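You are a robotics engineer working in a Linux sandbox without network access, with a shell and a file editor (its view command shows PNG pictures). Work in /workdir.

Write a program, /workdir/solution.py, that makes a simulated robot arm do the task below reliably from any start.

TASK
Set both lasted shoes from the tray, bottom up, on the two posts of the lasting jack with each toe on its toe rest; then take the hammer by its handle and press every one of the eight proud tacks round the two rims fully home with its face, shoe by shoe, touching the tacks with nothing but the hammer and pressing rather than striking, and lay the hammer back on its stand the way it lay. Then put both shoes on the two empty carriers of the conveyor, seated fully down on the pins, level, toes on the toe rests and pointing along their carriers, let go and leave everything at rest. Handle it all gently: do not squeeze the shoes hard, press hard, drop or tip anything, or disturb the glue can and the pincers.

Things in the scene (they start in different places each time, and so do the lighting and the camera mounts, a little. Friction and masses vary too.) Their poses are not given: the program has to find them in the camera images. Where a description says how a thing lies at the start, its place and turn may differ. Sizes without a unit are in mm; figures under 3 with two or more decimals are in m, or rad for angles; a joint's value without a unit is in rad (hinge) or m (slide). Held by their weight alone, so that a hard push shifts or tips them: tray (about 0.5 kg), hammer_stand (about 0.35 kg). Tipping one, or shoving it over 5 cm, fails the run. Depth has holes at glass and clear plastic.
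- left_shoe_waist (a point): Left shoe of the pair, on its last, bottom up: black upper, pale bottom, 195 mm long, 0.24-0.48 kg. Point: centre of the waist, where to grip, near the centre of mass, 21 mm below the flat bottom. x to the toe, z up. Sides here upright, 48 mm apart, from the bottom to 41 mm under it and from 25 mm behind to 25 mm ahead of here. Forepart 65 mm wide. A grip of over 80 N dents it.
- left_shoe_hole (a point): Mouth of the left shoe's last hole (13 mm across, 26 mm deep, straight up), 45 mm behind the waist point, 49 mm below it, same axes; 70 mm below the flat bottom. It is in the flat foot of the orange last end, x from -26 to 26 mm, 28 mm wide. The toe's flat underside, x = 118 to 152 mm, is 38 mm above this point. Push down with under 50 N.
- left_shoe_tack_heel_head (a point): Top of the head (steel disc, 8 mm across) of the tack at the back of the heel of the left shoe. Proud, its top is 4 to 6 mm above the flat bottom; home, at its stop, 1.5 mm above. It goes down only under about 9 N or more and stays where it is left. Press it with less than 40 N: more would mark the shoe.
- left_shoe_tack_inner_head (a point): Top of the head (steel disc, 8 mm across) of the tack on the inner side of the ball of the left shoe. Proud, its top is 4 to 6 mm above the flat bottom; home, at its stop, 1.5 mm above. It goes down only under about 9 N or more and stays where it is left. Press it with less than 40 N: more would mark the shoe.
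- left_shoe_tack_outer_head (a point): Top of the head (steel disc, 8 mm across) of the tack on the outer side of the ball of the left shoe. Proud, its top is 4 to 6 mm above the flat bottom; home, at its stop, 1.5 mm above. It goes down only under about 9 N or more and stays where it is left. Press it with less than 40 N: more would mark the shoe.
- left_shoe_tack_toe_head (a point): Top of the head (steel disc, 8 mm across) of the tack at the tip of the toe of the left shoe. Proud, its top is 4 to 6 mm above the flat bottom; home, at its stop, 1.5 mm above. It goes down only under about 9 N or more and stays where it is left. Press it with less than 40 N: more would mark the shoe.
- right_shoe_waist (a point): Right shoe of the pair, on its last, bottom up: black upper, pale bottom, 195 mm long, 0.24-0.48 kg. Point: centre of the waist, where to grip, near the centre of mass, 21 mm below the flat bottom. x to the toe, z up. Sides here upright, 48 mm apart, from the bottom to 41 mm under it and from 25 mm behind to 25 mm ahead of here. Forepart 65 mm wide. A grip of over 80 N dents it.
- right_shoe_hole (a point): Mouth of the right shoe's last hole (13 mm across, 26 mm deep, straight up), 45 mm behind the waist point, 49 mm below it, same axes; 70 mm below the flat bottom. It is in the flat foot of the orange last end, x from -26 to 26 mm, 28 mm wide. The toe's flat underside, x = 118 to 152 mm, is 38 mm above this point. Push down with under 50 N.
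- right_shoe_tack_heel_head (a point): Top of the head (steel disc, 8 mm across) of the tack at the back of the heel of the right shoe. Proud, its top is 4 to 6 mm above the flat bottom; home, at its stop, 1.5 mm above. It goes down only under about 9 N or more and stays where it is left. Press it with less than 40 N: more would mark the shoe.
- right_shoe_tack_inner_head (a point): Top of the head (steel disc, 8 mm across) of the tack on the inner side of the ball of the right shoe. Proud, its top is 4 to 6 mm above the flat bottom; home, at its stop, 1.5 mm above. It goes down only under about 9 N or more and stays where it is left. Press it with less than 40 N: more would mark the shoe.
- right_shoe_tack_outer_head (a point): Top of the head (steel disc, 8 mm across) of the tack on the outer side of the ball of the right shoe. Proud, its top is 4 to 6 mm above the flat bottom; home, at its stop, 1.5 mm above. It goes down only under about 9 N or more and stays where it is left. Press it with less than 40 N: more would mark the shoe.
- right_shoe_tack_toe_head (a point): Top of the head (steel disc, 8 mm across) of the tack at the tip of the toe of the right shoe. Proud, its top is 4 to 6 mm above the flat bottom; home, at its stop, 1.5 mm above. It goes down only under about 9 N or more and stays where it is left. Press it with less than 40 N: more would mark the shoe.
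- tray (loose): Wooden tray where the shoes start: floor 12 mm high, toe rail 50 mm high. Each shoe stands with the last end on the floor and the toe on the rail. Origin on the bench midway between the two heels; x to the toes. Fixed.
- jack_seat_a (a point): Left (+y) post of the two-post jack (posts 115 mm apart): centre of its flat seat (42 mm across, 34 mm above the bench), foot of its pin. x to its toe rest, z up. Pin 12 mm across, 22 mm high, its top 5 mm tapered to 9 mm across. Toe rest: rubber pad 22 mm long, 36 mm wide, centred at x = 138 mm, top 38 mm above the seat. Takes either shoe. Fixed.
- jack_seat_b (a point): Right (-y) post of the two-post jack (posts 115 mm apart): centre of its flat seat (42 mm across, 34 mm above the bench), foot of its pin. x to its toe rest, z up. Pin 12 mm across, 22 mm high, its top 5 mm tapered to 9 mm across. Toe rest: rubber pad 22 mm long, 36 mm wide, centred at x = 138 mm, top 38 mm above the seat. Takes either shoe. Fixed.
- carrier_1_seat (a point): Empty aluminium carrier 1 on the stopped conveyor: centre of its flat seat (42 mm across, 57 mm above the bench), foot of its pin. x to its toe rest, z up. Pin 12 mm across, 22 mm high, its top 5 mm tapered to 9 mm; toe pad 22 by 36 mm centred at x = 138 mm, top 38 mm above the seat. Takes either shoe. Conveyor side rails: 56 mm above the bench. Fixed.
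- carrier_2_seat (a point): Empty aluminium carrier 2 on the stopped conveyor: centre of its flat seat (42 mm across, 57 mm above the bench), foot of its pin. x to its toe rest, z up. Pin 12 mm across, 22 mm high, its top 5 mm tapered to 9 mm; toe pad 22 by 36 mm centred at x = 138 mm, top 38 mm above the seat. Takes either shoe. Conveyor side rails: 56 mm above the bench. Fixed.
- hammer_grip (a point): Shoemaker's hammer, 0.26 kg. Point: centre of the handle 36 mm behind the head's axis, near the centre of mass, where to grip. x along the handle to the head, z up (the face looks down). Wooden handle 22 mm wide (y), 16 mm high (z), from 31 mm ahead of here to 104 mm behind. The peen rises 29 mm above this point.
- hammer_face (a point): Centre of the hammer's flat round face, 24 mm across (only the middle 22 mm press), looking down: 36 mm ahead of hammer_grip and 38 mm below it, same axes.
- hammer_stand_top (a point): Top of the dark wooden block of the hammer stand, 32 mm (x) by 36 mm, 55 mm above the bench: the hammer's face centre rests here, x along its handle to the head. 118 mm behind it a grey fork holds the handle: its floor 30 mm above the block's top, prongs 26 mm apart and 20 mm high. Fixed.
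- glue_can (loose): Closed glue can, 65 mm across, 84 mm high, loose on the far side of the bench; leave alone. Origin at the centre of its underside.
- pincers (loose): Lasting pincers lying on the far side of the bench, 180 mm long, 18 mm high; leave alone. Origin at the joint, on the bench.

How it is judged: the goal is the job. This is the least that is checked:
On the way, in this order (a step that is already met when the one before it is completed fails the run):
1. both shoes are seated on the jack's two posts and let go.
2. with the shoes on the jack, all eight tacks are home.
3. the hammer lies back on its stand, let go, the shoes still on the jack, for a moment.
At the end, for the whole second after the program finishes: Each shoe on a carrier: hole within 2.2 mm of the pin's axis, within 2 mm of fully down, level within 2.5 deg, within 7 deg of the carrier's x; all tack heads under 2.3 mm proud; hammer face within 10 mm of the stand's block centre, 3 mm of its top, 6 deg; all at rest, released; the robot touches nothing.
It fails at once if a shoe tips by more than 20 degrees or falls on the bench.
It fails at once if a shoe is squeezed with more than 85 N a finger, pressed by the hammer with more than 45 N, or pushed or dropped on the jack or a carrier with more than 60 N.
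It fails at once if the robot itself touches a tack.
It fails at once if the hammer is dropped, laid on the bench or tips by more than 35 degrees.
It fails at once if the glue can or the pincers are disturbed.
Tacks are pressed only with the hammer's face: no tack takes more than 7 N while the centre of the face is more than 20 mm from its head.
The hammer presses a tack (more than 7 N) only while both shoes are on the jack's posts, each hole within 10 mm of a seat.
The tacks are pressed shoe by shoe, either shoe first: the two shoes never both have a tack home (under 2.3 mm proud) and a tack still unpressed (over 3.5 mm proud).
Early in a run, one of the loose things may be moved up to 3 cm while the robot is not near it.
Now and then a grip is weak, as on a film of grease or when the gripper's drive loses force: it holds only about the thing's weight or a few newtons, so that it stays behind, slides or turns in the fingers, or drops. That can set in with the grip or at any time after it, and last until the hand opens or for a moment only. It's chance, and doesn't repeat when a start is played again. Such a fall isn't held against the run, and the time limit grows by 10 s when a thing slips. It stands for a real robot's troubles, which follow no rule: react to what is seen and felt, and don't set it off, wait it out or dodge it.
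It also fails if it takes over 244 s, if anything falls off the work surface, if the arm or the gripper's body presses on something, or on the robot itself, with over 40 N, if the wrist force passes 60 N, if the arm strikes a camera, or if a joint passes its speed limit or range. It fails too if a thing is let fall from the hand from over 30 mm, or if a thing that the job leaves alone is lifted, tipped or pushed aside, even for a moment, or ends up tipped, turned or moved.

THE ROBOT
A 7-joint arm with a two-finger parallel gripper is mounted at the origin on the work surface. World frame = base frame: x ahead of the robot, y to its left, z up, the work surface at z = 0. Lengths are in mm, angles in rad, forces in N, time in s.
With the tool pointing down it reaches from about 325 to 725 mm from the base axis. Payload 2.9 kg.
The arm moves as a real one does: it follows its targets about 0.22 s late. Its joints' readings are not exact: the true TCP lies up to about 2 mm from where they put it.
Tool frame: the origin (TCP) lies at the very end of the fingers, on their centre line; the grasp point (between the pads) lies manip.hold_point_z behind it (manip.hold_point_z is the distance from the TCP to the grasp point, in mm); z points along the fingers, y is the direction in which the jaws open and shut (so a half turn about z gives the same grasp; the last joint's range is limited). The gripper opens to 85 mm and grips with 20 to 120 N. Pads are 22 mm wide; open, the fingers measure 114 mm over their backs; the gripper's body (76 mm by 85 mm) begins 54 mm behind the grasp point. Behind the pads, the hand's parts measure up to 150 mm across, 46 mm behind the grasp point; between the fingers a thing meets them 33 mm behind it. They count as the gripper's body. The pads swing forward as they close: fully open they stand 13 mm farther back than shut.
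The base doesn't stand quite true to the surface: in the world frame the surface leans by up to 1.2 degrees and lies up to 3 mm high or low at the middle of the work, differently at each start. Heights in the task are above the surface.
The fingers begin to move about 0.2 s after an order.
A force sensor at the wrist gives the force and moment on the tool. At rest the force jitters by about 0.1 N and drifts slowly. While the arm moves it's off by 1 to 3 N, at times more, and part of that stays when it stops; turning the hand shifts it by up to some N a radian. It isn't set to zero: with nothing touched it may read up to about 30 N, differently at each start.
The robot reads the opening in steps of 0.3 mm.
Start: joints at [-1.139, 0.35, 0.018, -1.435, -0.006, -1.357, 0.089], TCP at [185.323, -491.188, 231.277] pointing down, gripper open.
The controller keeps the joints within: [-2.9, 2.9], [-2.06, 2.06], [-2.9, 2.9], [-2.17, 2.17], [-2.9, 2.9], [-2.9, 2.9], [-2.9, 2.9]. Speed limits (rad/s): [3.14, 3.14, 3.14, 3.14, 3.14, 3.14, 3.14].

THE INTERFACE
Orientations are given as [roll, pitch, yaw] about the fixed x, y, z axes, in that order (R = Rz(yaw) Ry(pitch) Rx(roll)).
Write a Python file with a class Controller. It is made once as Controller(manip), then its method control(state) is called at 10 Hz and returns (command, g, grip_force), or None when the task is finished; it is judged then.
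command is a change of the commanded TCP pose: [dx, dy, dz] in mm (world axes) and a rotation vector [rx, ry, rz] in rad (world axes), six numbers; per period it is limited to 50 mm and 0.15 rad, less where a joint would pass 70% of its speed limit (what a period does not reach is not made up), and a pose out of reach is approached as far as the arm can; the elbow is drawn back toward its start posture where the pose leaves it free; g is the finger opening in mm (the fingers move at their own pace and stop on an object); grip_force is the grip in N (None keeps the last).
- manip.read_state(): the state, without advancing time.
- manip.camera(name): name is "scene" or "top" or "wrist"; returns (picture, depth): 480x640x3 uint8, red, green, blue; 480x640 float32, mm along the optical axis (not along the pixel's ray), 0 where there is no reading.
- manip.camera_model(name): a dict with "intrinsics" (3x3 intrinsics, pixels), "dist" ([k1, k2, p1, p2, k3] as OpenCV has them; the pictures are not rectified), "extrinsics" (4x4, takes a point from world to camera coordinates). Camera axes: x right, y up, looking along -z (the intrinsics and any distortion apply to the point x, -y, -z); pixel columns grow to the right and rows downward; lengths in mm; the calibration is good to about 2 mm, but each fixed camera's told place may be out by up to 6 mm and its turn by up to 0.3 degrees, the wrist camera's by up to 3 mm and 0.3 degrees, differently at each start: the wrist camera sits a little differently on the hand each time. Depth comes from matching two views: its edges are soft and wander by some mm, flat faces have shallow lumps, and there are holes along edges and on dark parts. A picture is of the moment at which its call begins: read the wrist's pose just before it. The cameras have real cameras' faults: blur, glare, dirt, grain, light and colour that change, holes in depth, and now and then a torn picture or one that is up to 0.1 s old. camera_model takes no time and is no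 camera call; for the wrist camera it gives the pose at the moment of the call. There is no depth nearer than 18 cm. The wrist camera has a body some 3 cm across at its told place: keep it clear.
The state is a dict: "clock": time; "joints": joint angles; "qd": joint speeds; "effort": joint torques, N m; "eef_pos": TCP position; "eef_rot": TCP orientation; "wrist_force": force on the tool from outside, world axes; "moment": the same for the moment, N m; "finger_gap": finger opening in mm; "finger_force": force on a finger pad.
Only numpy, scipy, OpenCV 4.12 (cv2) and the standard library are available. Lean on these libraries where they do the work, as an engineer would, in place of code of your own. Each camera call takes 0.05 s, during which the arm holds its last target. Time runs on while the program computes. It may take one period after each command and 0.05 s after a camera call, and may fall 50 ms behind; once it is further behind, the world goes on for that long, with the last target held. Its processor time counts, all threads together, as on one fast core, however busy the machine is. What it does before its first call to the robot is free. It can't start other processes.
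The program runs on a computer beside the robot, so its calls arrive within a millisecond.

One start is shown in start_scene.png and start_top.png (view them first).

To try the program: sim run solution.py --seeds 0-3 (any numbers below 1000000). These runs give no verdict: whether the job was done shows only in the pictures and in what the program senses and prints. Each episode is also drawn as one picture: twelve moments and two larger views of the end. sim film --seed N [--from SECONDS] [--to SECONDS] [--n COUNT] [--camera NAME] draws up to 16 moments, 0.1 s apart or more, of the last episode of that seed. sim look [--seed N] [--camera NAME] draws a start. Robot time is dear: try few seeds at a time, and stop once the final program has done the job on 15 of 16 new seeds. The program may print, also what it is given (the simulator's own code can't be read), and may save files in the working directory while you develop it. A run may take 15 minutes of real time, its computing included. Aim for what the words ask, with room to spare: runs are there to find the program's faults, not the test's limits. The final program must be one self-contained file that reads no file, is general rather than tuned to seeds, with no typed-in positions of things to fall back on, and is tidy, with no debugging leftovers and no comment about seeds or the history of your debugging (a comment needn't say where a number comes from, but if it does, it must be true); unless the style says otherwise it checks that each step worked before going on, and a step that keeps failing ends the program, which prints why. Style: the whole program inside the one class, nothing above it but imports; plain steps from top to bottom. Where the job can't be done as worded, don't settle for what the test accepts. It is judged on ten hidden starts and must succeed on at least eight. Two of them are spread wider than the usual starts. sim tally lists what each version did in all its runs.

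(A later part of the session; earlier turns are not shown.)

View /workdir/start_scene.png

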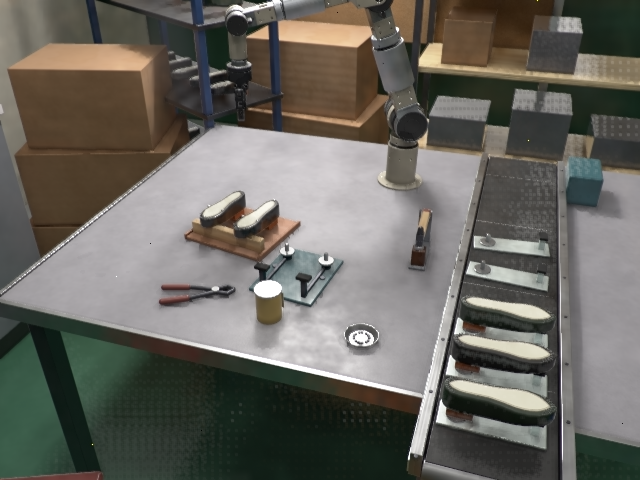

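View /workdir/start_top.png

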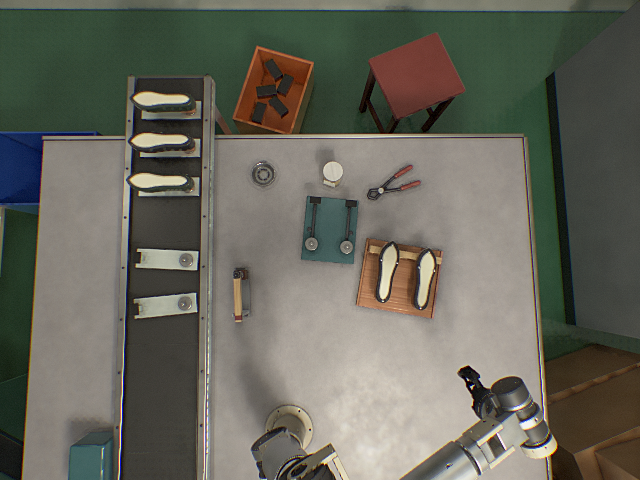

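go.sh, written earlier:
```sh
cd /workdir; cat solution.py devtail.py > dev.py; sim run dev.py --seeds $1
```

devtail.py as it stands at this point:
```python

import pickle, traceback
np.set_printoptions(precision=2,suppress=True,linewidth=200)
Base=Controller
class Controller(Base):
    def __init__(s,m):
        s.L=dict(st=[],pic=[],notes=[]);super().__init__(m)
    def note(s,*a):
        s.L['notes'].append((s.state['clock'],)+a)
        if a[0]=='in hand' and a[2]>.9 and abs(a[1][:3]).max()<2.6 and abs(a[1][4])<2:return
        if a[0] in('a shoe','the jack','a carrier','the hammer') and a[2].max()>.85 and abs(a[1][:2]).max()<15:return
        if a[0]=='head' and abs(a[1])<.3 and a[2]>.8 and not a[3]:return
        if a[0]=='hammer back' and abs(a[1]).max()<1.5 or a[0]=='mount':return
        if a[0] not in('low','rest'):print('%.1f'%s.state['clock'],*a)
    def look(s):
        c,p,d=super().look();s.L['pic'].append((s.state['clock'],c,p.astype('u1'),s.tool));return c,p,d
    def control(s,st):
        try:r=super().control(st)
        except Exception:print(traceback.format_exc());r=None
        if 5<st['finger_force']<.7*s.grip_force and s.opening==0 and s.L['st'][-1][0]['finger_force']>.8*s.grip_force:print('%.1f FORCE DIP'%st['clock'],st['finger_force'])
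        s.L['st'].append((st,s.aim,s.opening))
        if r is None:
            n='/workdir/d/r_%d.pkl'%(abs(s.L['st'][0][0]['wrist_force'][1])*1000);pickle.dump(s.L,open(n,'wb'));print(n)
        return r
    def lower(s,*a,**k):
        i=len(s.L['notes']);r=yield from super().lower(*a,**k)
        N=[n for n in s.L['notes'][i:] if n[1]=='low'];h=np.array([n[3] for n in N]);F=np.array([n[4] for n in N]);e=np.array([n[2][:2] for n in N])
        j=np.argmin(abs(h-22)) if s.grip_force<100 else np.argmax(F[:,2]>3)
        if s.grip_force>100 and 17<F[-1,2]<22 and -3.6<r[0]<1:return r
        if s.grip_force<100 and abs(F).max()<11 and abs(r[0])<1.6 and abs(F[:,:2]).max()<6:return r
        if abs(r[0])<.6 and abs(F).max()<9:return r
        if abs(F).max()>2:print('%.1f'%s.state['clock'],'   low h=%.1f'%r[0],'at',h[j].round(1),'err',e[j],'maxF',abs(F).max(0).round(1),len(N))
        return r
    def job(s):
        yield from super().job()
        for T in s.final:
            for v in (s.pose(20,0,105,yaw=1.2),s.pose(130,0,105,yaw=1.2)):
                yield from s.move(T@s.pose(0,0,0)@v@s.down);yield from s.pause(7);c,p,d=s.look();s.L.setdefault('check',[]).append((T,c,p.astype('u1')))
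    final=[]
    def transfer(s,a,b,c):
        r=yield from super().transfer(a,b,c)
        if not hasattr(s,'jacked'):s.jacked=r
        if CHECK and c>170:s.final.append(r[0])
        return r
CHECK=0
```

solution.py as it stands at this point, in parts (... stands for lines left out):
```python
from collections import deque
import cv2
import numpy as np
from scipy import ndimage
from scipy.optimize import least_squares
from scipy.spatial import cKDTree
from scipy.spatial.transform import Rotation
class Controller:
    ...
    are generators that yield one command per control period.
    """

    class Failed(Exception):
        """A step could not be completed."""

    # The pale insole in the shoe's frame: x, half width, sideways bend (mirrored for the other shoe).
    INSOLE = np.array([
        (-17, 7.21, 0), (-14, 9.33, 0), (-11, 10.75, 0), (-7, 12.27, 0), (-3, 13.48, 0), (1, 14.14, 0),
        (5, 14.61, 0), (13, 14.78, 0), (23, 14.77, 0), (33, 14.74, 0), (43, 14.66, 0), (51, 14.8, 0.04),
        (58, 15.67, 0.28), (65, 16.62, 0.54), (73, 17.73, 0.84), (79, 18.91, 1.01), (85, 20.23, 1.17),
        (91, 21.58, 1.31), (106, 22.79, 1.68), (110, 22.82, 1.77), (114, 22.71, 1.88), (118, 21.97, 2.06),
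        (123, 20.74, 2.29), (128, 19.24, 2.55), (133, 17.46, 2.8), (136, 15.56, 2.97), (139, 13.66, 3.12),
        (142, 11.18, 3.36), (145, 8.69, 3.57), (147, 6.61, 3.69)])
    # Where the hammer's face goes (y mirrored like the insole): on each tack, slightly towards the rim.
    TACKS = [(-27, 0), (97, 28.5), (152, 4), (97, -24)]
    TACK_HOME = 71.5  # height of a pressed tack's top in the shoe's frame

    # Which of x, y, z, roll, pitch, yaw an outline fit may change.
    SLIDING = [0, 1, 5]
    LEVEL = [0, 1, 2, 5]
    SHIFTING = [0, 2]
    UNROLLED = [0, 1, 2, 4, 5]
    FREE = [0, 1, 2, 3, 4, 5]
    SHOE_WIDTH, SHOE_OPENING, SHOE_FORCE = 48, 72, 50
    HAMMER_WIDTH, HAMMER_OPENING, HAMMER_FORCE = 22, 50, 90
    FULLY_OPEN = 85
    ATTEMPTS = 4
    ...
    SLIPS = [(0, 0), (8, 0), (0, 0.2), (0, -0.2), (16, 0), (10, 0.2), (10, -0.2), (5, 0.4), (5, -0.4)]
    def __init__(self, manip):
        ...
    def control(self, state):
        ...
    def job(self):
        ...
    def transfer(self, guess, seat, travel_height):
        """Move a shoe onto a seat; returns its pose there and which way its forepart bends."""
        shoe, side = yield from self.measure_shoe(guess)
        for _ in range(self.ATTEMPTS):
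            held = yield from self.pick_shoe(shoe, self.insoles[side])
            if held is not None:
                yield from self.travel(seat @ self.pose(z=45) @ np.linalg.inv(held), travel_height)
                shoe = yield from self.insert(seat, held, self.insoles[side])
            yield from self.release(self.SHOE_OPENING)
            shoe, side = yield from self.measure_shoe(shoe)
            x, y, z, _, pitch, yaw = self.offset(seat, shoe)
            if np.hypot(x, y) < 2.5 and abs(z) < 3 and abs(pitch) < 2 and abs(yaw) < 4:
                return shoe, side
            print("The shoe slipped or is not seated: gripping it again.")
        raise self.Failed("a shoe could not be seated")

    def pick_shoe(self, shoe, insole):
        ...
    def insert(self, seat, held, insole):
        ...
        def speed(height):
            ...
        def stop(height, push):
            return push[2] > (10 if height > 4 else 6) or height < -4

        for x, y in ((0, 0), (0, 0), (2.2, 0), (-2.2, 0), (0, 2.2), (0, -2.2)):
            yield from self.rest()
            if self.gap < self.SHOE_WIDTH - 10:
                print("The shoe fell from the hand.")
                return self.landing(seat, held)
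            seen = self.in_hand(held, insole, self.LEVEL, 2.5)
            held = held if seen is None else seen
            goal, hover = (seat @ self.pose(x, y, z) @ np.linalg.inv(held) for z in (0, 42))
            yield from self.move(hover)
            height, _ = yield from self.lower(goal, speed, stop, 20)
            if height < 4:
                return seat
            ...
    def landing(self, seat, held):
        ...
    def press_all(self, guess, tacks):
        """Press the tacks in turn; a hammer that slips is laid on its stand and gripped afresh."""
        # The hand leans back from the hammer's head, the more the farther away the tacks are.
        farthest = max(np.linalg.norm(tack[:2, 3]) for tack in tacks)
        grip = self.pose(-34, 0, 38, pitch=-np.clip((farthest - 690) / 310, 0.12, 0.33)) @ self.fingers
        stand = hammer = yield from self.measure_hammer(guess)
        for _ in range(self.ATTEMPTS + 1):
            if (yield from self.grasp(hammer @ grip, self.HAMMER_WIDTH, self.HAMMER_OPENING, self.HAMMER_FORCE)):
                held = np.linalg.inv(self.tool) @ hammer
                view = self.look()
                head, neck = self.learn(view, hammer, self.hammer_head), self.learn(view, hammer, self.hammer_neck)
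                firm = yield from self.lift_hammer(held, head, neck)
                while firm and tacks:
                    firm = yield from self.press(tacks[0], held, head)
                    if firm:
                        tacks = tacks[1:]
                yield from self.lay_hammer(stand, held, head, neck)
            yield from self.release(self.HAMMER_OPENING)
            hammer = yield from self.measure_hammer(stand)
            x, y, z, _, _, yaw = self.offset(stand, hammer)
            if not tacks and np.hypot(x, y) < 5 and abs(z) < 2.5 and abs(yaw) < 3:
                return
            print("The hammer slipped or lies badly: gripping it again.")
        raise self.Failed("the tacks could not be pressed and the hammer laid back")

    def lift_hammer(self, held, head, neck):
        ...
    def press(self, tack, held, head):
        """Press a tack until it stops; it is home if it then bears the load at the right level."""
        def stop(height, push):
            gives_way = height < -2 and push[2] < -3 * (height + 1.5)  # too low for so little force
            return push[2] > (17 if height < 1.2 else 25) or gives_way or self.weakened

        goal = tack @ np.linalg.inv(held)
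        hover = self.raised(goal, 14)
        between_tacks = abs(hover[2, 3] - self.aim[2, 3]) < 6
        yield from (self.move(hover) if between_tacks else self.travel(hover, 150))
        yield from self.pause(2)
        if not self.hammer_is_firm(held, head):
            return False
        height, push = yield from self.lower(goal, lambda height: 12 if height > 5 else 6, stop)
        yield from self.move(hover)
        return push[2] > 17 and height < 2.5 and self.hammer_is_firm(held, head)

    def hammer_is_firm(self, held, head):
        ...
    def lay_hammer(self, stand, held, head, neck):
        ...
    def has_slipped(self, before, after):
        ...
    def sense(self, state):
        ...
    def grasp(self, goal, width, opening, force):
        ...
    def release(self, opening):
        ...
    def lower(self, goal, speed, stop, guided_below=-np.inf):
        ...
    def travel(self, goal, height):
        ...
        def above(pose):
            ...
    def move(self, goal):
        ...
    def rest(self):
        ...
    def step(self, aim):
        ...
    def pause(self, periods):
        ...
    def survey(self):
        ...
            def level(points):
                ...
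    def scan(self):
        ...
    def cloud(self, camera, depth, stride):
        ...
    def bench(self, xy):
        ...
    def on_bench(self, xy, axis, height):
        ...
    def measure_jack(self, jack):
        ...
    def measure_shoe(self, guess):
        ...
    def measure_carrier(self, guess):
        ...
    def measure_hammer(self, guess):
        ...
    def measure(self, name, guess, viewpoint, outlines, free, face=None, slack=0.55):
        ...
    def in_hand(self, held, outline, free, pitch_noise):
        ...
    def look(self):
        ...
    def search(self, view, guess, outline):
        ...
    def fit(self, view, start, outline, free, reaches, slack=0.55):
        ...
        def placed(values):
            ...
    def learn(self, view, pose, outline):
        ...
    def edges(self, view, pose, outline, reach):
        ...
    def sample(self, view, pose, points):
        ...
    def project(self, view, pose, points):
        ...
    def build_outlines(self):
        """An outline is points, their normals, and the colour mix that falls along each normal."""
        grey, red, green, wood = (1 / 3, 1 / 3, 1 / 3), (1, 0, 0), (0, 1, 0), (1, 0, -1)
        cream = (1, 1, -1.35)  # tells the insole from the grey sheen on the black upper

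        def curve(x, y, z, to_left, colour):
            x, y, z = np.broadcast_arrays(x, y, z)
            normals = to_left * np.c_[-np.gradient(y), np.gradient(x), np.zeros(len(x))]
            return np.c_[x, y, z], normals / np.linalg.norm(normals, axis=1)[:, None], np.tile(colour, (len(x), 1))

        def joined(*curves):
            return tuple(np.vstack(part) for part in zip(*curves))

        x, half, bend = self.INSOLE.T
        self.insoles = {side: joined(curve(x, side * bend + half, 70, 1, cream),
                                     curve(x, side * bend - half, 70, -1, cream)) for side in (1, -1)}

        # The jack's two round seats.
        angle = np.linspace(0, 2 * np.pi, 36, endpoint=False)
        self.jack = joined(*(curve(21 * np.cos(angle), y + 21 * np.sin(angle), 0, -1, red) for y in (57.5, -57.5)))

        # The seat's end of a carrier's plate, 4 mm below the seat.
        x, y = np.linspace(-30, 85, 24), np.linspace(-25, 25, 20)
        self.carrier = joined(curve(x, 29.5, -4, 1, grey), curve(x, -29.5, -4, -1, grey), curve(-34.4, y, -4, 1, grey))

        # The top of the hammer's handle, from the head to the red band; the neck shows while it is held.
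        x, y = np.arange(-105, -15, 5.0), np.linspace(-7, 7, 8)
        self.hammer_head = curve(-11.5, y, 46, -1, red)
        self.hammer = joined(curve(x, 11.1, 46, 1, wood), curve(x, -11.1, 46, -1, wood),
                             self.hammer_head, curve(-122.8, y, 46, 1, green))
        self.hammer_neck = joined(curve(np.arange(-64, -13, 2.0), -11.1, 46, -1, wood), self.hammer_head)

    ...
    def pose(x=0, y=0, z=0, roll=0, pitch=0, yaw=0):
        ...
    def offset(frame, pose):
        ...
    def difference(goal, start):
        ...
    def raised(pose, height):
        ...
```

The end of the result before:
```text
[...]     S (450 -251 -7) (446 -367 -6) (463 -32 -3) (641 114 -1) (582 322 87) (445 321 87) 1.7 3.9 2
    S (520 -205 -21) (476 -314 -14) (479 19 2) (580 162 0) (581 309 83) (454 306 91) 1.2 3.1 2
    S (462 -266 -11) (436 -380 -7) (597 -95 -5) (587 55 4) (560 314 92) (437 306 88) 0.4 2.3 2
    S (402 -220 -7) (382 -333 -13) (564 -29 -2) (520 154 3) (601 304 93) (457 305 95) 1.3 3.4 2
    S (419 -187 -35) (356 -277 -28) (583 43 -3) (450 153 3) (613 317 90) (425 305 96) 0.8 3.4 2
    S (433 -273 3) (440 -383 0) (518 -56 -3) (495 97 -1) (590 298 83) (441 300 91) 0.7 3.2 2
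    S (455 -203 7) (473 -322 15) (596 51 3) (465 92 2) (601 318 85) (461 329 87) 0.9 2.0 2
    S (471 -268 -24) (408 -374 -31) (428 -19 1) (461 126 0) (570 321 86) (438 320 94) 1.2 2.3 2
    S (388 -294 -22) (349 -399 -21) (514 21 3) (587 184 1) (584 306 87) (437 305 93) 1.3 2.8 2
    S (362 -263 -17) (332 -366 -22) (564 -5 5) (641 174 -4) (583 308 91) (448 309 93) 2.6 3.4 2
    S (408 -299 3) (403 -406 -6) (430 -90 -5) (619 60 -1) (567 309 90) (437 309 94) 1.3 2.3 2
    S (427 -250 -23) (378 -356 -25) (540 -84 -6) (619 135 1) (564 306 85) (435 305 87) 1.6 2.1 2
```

```bash
cd /workdir; python3 - <<'E'
s=open('work.py').read()
i=s.index("        # The hand leans back from");j=s.index("        for _ in range(self.ATTEMPTS + 1)")
s=s[:i]+'''        stand = hammer = yield from self.measure_hammer(guess)
        # The hand leans back from the head to reach far tacks, but not so much that it cannot reach the stand.
        wanted = max(np.linalg.norm(tack[:2, 3]) for tack in tacks) - 690
        room = np.linalg.norm(stand[:2, 3]) - 385
        grip = self.pose(-34, 0, 38, pitch=-np.clip(min(wanted, room) / 310, 0.12, 0.33)) @ self.fingers
'''+s[j:]
open('work.py','w').write(s)
E
grep -v 'self.note(' work.py > solution.py; sim run solution.py --seeds 200-207
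```

```text
seed 200: ran (157.7 s, 0.1 s of it while the program computed)
  peaks (forces smoothed over 0.04 s; joint_speed as a share of its limit): {'wrist_N': 18.58, 'joint_speed': 0.36}
  printed:
    The shoe slipped or is not seated: gripping it again.
    The shoe slipped or is not seated: gripping it again.
    The shoe missed the pin: trying again.
    The shoe missed the pin: trying again.
    Done: eight tacks home, the hammer on its stand, both shoes on the carriers.
seed 201: ran (137.02 s, 0.07 s of it while the program computed)
  peaks (forces smoothed over 0.04 s; joint_speed as a share of its limit): {'wrist_N': 17.79, 'joint_speed': 0.37}
  printed:
    Done: eight tacks home, the hammer on its stand, both shoes on the carriers.
seed 202: ran (138.41 s, 0.16 s of it while the program computed)
  peaks (forces smoothed over 0.04 s; joint_speed as a share of its limit): {'wrist_N': 16.89, 'joint_speed': 0.37}
  printed:
    Done: eight tacks home, the hammer on its stand, both shoes on the carriers.
seed 203: ran (149.49 s, 0.09 s of it while the program computed)
  peaks (forces smoothed over 0.04 s; joint_speed as a share of its limit): {'wrist_N': 19.09, 'joint_speed': 0.37}
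  printed:
    The shoe slipped or is not seated: gripping it again.
    The shoe slipped or is not seated: gripping it again.
    Done: eight tacks home, the hammer on its stand, both shoes on the carriers.
seed 204: ran (149.44 s, 0.09 s of it while the program computed)
  peaks (forces smoothed over 0.04 s; joint_speed as a share of its limit): {'wrist_N': 18.52, 'joint_speed': 0.36}
  printed:
    The hammer slipped or lies badly: gripping it again.
    The hammer slipped or lies badly: gripping it again.
    Done: eight tacks home, the hammer on its stand, both shoes on the carriers.
seed 205: ran (149.23 s, 0.08 s of it while the program computed)
  peaks (forces smoothed over 0.04 s; joint_speed as a share of its limit): {'wrist_N': 17.06, 'joint_speed': 0.37}
  printed:
    The shoe missed the pin: trying again.
    The shoe missed the pin: trying again.
    Done: eight tacks home, the hammer on its stand, both shoes on the carriers.
seed 206: ran (139.28 s, 0.13 s of it while the program computed)
  peaks (forces smoothed over 0.04 s; joint_speed as a share of its limit): {'wrist_N': 17.23, 'joint_speed': 0.37}
  printed:
    Done: eight tacks home, the hammer on its stand, both shoes on the carriers.
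seed 207: ran (147.38 s, 0.08 s of it while the program computed)
  peaks (forces smoothed over 0.04 s; joint_speed as a share of its limit): {'wrist_N': 18.42, 'joint_speed': 0.36}
  printed:
    The hammer slipped or lies badly: gripping it again.
    Done: eight tacks home, the hammer on its stand, both shoes on the carriers.
seed 200 drawn, picture: /workdir/pics/film_96_200.png
seed 201 drawn, picture: /workdir/pics/film_96_201.png
seed 202 drawn, picture: /workdir/pics/film_96_202.png
seed 203 drawn, picture: /workdir/pics/film_96_203.png
seed 204 drawn, picture: /workdir/pics/film_96_204.png
seed 205 drawn, picture: /workdir/pics/film_96_205.png
seed 206 drawn, picture: /workdir/pics/film_96_206.png
seed 207 drawn, picture: /workdir/pics/film_96_207.png
8 run
```

```bash
cd /workdir; sed -i "s/s.grip_force>100/s.grip_force>80/g; s/s.grip_force<100/s.grip_force<80/g; s/ or a\[0\]=='mount'//" devtail.py; sh go.sh 200,203,204,205
```

```text
seed 200: ran (138.04 s, 0.09 s of it while the program computed)
  peaks (forces smoothed over 0.04 s; joint_speed as a share of its limit): {'wrist_N': 18.67, 'joint_speed': 0.36}
  printed:
    0.0 survey 2 1 [ 1.14  1.29 12.12 12.62] [1.05 2.99]
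    6.7 mount [-0.19 -0.26]
    24.0 seated [ 0.83 -0.63  0.51 -0.   -0.33  0.37]
    41.7 seated [ 0.51 -0.29  0.57 -0.   -0.28  0.11]
    47.5 in hand [-0.82  0.   -0.66  0.    0.77  0.  ] 0.85 20.7 89
    76.2    low h=-3.9 at 1.6 err [-0.04  0.11] maxF [ 4.6  0.9 17.9] 32
    117.7 seated [ 0.41 -0.03  0.94 -0.   -0.33 -0.02]
    136.2 seated [ 0.55 -0.07  1.04 -0.   -0.32  0.  ]
    Done: eight tacks home, the hammer on its stand, both shoes on the carriers.
    /workdir/d/r_30082.pkl
seed 203: ran (136.22 s, 0.07 s of it while the program computed)
  peaks (forces smoothed over 0.04 s; joint_speed as a share of its limit): {'wrist_N': 18.63, 'joint_speed': 0.37}
  printed:
    0.0 survey 2 1 [ 1.67  1.86 12.26 12.27] [1.45 1.65]
    6.5 mount [ 1.24 -1.28]
    23.8 seated [ 0.77  0.33  0.1   0.   -0.42 -0.12]
    41.4 seated [ 1.12  0.33  0.69  0.   -0.41 -0.15]
    47.8 in hand [-0.54  0.   -0.38 -0.    0.49 -0.  ] 0.88 20.7 89
    115.7 seated [-0.1  -0.38 -0.24  0.   -0.17  0.16]
    134.4 seated [ 0.13 -0.77 -0.17  0.   -0.11  0.2 ]
    Done: eight tacks home, the hammer on its stand, both shoes on the carriers.
    /workdir/d/r_17808.pkl
seed 204: ran (139.33 s, 0.08 s of it while the program computed)
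  peaks (forces smoothed over 0.04 s; joint_speed as a share of its limit): {'wrist_N': 18.09, 'joint_speed': 0.36}
  printed:
    0.0 survey 2 1 [ 1.89  3.8  11.97 12.52] [0.87 1.12]
    6.6 mount [ 1.22 -0.35]
    24.0 seated [ 0.35 -0.62  1.39 -0.    0.16  0.04]
    41.9 seated [ 0.03 -0.42  0.88  0.    0.1   0.21]
    68.2 head -0.35 1.0 False
    77.7 head -0.3 1.0 False
    118.6 seated [-0.29 -0.17  0.94  0.   -0.16  0.07]
    137.5 seated [ 0.13 -0.7   0.81  0.   -0.21  0.14]
    Done: eight tacks home, the hammer on its stand, both shoes on the carriers.
    /workdir/d/r_984.pkl
seed 205: ran (155.29 s, 0.09 s of it while the program computed)
  peaks (forces smoothed over 0.04 s; joint_speed as a share of its limit): {'wrist_N': 16.98, 'joint_speed': 0.37}
  printed:
    0.0 survey 2 1 [ 1.12  1.69 12.71 12.86] [0.72 1.9 ]
    7.0 mount [-1.68 -0.13]
    25.2 seated [ 0.22 -0.1   0.94  0.    0.   -0.1 ]
    33.0 FORCE DIP 31.930859684944153
    The shoe fell from the hand.
    41.7 seated [-160.71 -368.19  -20.03    0.02   -0.03  -33.14]
    The shoe slipped or is not seated: gripping it again.
    56.8 seated [ 0.39  0.03  1.17  0.   -0.01 -0.02]
    73.4    low h=-4.6 at 2.2 err [ 0.01 -0.48] maxF [ 3.1  1.  17.1] 34
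    83.4    low h=-4.1 at 1.0 err [0.41 0.01] maxF [ 3.   1.9 17.6] 34
    93.7    low h=-4.7 at 1.0 err [0.1  0.01] maxF [ 3.2  1.7 17.6] 35
    103.4    low h=-4.4 at 0.3 err [0.37 0.13] maxF [ 4.2  0.8 18. ] 35
    124.1 in hand [ 3.04  0.48 -2.58  0.   -1.94 -0.06] 0.97 47.3 53
    133.3    low h=2.0 at 22.2 err [-0.39 -0.35] maxF [2.  0.7 7.5] 41
    135.7 seated [ 0.46 -0.03  2.06 -0.   -0.24  0.14]
    151.0    low h=2.9 at 21.7 err [-0.55 -0.25] maxF [0.9 1.4 7.6] 41
    153.4 seated [ 0.92  0.07  2.27  0.   -0.37 -0.14]
    Done: eight tacks home, the hammer on its stand, both shoes on the carriers.
    /workdir/d/r_4998.pkl
seed 200 drawn, picture: /workdir/pics/film_100_200.png
seed 203 drawn, picture: /workdir/pics/film_100_203.png
seed 204 drawn, picture: /workdir/pics/film_100_204.png
seed 205 drawn, picture: /workdir/pics/film_100_205.png
4 run
```

```bash
cd /workdir; python3 - <<'E'
import re
s=open('work.py').read()
def rep(a,b):
    global s
    assert s.count(a)==1,(a,s.count(a))
    s=s.replace(a,b)
i=s.index("    INSOLE = np.array([");j=s.index("    # Where the hammer's face")
rows=re.findall(r'\((-?[\d.]+), ([\d.]+), ([\d.]+)\)',s[i:j]);it=['(%g, %s, %s)'%(round(float(x)+.3,1),h,b) for x,h,b in rows]
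s=s[:i]+"    INSOLE = np.array([\n"+",\n".join("        "+", ".join(it[k:k+5]) for k in range(0,len(it),5))+"])\n    INSOLE_LEVEL = 70.8  # height at which its edge appears\n"+s[j:]
rep("half, 70, 1, cream),","half, self.INSOLE_LEVEL, 1, cream),")
rep("half, 70, -1, cream)) for side in (1, -1)}","half, self.INSOLE_LEVEL, -1, cream))\n                        for side in (1, -1)}")
rep("gives_way = height < -2 and push[2] < -3 * (height + 1.5)","gives_way = height < -2.5 and push[2] < -2.5 * (height + 1.8)")
rep("push[2] > (17 if height < 1.2 else 25)","push[2] > (17 if height < 1.5 else 25)")
rep("push[2] > 17 and height < 2.5 and","push[2] > 17 and height < 3 and")
rep("(10 if height > 4 else 6) or height < -4","(10 if height > 6 else 6) or height < -5")
rep("            if height < 4:\n                return seat","            if height < 6:\n                return seat")
rep("abs(z) < 3 and abs(pitch)","abs(z) < 3.5 and abs(pitch)")
rep("seen = self.in_hand(held, insole, self.LEVEL, 2.5)","seen = self.in_hand(held, insole, self.LEVEL, 1 if self.weakened else 2.5)")
open('work.py','w').write(s)
E
grep -v 'self.note(' work.py > solution.py; awk 'length>120{print FNR": "$0}' solution.py; sed -n 22,36p solution.py; sim run solution.py --seeds 300-307 | grep -v drawn
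```

```text

    # The pale insole in the shoe's frame: x, half width, sideways bend (mirrored for the other shoe).
    INSOLE = np.array([
        (-16.7, 7.21, 0), (-13.7, 9.33, 0), (-10.7, 10.75, 0), (-6.7, 12.27, 0), (-2.7, 13.48, 0),
        (1.3, 14.14, 0), (5.3, 14.61, 0), (13.3, 14.78, 0), (23.3, 14.77, 0), (33.3, 14.74, 0),
        (43.3, 14.66, 0), (51.3, 14.8, 0.04), (58.3, 15.67, 0.28), (65.3, 16.62, 0.54), (73.3, 17.73, 0.84),
        (79.3, 18.91, 1.01), (85.3, 20.23, 1.17), (91.3, 21.58, 1.31), (106.3, 22.79, 1.68), (110.3, 22.82, 1.77),
        (114.3, 22.71, 1.88), (118.3, 21.97, 2.06), (123.3, 20.74, 2.29), (128.3, 19.24, 2.55), (133.3, 17.46, 2.8),
        (136.3, 15.56, 2.97), (139.3, 13.66, 3.12), (142.3, 11.18, 3.36), (145.3, 8.69, 3.57), (147.3, 6.61, 3.69)])
    INSOLE_LEVEL = 70.8  # height at which its edge appears
    # Where the hammer's face goes (y mirrored like the insole): on each tack, slightly towards the rim.
    TACKS = [(-27, 0), (97, 28.5), (152, 4), (97, -24)]
    TACK_HOME = 71.5  # height of a pressed tack's top in the shoe's frame

    # Which of x, y, z, roll, pitch, yaw an outline fit may change.
seed 300: ran (147.72 s, 0.07 s of it while the program computed)
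  peaks (forces smoothed over 0.04 s; joint_speed as a share of its limit): {'wrist_N': 17.54, 'joint_speed': 0.37}
  printed:
    The hammer slipped or lies badly: gripping it again.
    The shoe slipped or is not seated: gripping it again.
    Done: eight tacks home, the hammer on its stand, both shoes on the carriers.
seed 301: ran (137.94 s, 0.09 s of it while the program computed)
  peaks (forces smoothed over 0.04 s; joint_speed as a share of its limit): {'wrist_N': 18.88, 'joint_speed': 0.36}
  printed:
    Done: eight tacks home, the hammer on its stand, both shoes on the carriers.
seed 302: ran (141.78 s, 0.08 s of it while the program computed)
  peaks (forces smoothed over 0.04 s; joint_speed as a share of its limit): {'wrist_N': 18.53, 'joint_speed': 0.37}
  printed:
    The hammer slipped or lies badly: gripping it again.
    Done: eight tacks home, the hammer on its stand, both shoes on the carriers.
seed 303: ran (140.23 s, 0.08 s of it while the program computed)
  peaks (forces smoothed over 0.04 s; joint_speed as a share of its limit): {'wrist_N': 18.04, 'joint_speed': 0.38}
  printed:
    Done: eight tacks home, the hammer on its stand, both shoes on the carriers.
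seed 304: ran (136.02 s, 0.07 s of it while the program computed)
  peaks (forces smoothed over 0.04 s; joint_speed as a share of its limit): {'wrist_N': 18.97, 'joint_speed': 0.38}
  printed:
    Done: eight tacks home, the hammer on its stand, both shoes on the carriers.
seed 305: ran (136.63 s, 0.08 s of it while the program computed)
  peaks (forces smoothed over 0.04 s; joint_speed as a share of its limit): {'wrist_N': 17.51, 'joint_speed': 0.38}
  printed:
    Done: eight tacks home, the hammer on its stand, both shoes on the carriers.
seed 306: ran (137.57 s, 0.23 s of it while the program computed)
  peaks (forces smoothed over 0.04 s; joint_speed as a share of its limit): {'wrist_N': 18.41, 'joint_speed': 0.37}
  printed:
    Done: eight tacks home, the hammer on its stand, both shoes on the carriers.
seed 307: ran (138.13 s, 0.08 s of it while the program computed)
  peaks (forces smoothed over 0.04 s; joint_speed as a share of its limit): {'wrist_N': 17.05, 'joint_speed': 0.38}
  printed:
    Done: eight tacks home, the hammer on its stand, both shoes on the carriers.
8 run
```

```bash
cd /workdir; sim run solution.py --seeds 308-315 | grep -v drawn; python3 -c "
import cv2,numpy as np,glob
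I=[]
for s in range(300,316):
    a=cv2.imread(sorted(glob.glob('pics/film_*_%d.png'%s))[-1])[675:];I.append(np.hstack([cv2.resize(a[:,170:480],(165,240)),cv2.resize(a[100:330,690:1060],(330,240))]))
cv2.imwrite('o.png',np.vstack([np.hstack(I[i:i+4]) for i in range(0,16,4)]))"; sim tally | tail -8
```

View /workdir/o.png

```text
seed 308: ran (137.24 s, 0.09 s of it while the program computed)
  peaks (forces smoothed over 0.04 s; joint_speed as a share of its limit): {'wrist_N': 18.88, 'joint_speed': 0.39}
  printed:
    Done: eight tacks home, the hammer on its stand, both shoes on the carriers.
seed 309: ran (137.03 s, 0.08 s of it while the program computed)
  peaks (forces smoothed over 0.04 s; joint_speed as a share of its limit): {'wrist_N': 17.2, 'joint_speed': 0.37}
  printed:
    Done: eight tacks home, the hammer on its stand, both shoes on the carriers.
seed 310: ran (138.55 s, 0.1 s of it while the program computed)
  peaks (forces smoothed over 0.04 s; joint_speed as a share of its limit): {'wrist_N': 17.85, 'joint_speed': 0.37}
  printed:
    Done: eight tacks home, the hammer on its stand, both shoes on the carriers.
seed 311: ran (138.04 s, 0.09 s of it while the program computed)
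  peaks (forces smoothed over 0.04 s; joint_speed as a share of its limit): {'wrist_N': 18.26, 'joint_speed': 0.37}
  printed:
    Done: eight tacks home, the hammer on its stand, both shoes on the carriers.
seed 312: ran (138.49 s, 0.24 s of it while the program computed)
  peaks (forces smoothed over 0.04 s; joint_speed as a share of its limit): {'wrist_N': 18.29, 'joint_speed': 0.38}
  printed:
    Done: eight tacks home, the hammer on its stand, both shoes on the carriers.
seed 313: ran (143.94 s, 0.09 s of it while the program computed)
  peaks (forces smoothed over 0.04 s; joint_speed as a share of its limit): {'wrist_N': 18.06, 'joint_speed': 0.36}
  printed:
    Done: eight tacks home, the hammer on its stand, both shoes on the carriers.
seed 314: ran (138.54 s, 0.09 s of it while the program computed)
  peaks (forces smoothed over 0.04 s; joint_speed as a share of its limit): {'wrist_N': 18.48, 'joint_speed': 0.37}
  printed:
    Done: eight tacks home, the hammer on its stand, both shoes on the carriers.
seed 315: ran (145.63 s, 0.08 s of it while the program computed)
  peaks (forces smoothed over 0.04 s; joint_speed as a share of its limit): {'wrist_N': 16.64, 'joint_speed': 0.36}
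  printed:
    The hammer slipped or lies badly: gripping it again.
    Done: eight tacks home, the hammer on its stand, both shoes on the carriers.
8 run
version 10, dev2.py: 1 runs, on seeds 10; peak wrist force 6 N, highest fall 79 mm, largest shift of a thing to be left alone 0 mm
version 11, dev3.py: 2 runs, on seeds 12,15; peak wrist force 18 N, highest fall 1 mm, largest shift of a thing to be left alone 0 mm
version 12, dev2.py: 1 runs, on seeds 10; peak wrist force 6 N, highest fall 90 mm, largest shift of a thing to be left alone 0 mm
version 13, dev2.py: 1 runs, on seeds 10; peak wrist force 8 N, highest fall 101 mm, largest shift of a thing to be left alone 0 mm
version 14, dev4.py: 48 runs, on seeds 100-147; peak wrist force 1 N, highest fall 0 mm, largest shift of a thing to be left alone 0 mm
version 15, solution.py: 8 runs, on seeds 200-207; peak wrist force 19 N, highest fall 2 mm, largest shift of a thing to be left alone 0 mm
version 16, dev.py: 4 runs, on seeds 200,203-205; peak wrist force 19 N, highest fall 9 mm, largest shift of a thing to be left alone 0 mm
version 17, solution.py as it stands: 16 runs, on seeds 300-315; peak wrist force 19 N, highest fall 1 mm, largest shift of a thing to be left alone 0 mm
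```

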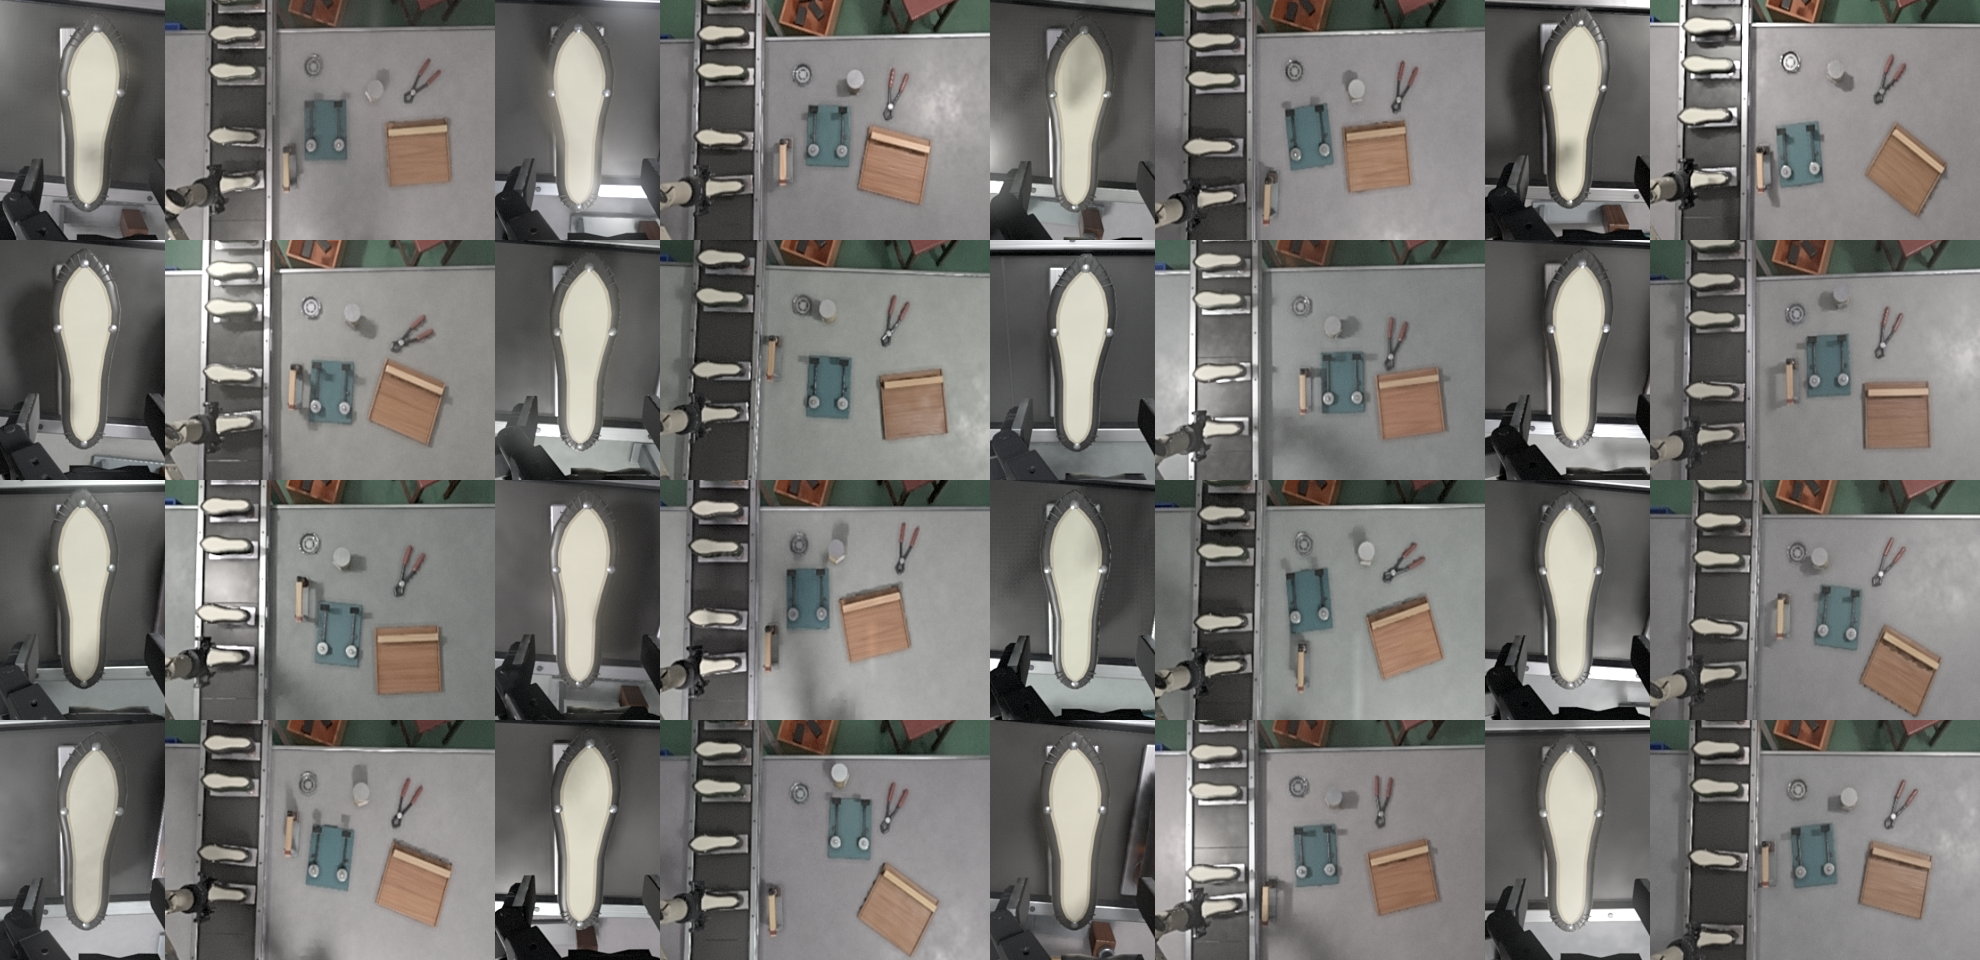

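```bash
cd /workdir; grep -nE "note|pickle|open\(|seed" solution.py; wc -l solution.py; sim tally | cut -c1-170
```

```text
672 solution.py
versions 1-5: 16 runs
version 6, dev.py: 4 runs, on seeds 2,5-7; peak wrist force 18 N, highest fall 1 mm, largest shift of a thing to be left alone 0 mm
version 7, dev.py: 8 runs, on seeds 8-15; peak wrist force 20 N, highest fall 0 mm, largest shift of a thing to be left alone 0 mm
version 8, dev2.py: 4 runs, on seeds 0,3-4,10; peak wrist force 6 N, highest fall 97 mm, largest shift of a thing to be left alone 0 mm
version 9, dev.py: 3 runs, on seeds 10-12; peak wrist force 19 N, highest fall 0 mm, largest shift of a thing to be left alone 0 mm
version 10, dev2.py: 1 runs, on seeds 10; peak wrist force 6 N, highest fall 79 mm, largest shift of a thing to be left alone 0 mm
version 11, dev3.py: 2 runs, on seeds 12,15; peak wrist force 18 N, highest fall 1 mm, largest shift of a thing to be left alone 0 mm
version 12, dev2.py: 1 runs, on seeds 10; peak wrist force 6 N, highest fall 90 mm, largest shift of a thing to be left alone 0 mm
version 13, dev2.py: 1 runs, on seeds 10; peak wrist force 8 N, highest fall 101 mm, largest shift of a thing to be left alone 0 mm
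version 14, dev4.py: 48 runs, on seeds 100-147; peak wrist force 1 N, highest fall 0 mm, largest shift of a thing to be left alone 0 mm
version 15, solution.py: 8 runs, on seeds 200-207; peak wrist force 19 N, highest fall 2 mm, largest shift of a thing to be left alone 0 mm
version 16, dev.py: 4 runs, on seeds 200,203-205; peak wrist force 19 N, highest fall 9 mm, largest shift of a thing to be left alone 0 mm
version 17, solution.py as it stands: 16 runs, on seeds 300-315; peak wrist force 19 N, highest fall 1 mm, largest shift of a thing to be left alone 0 mm
```

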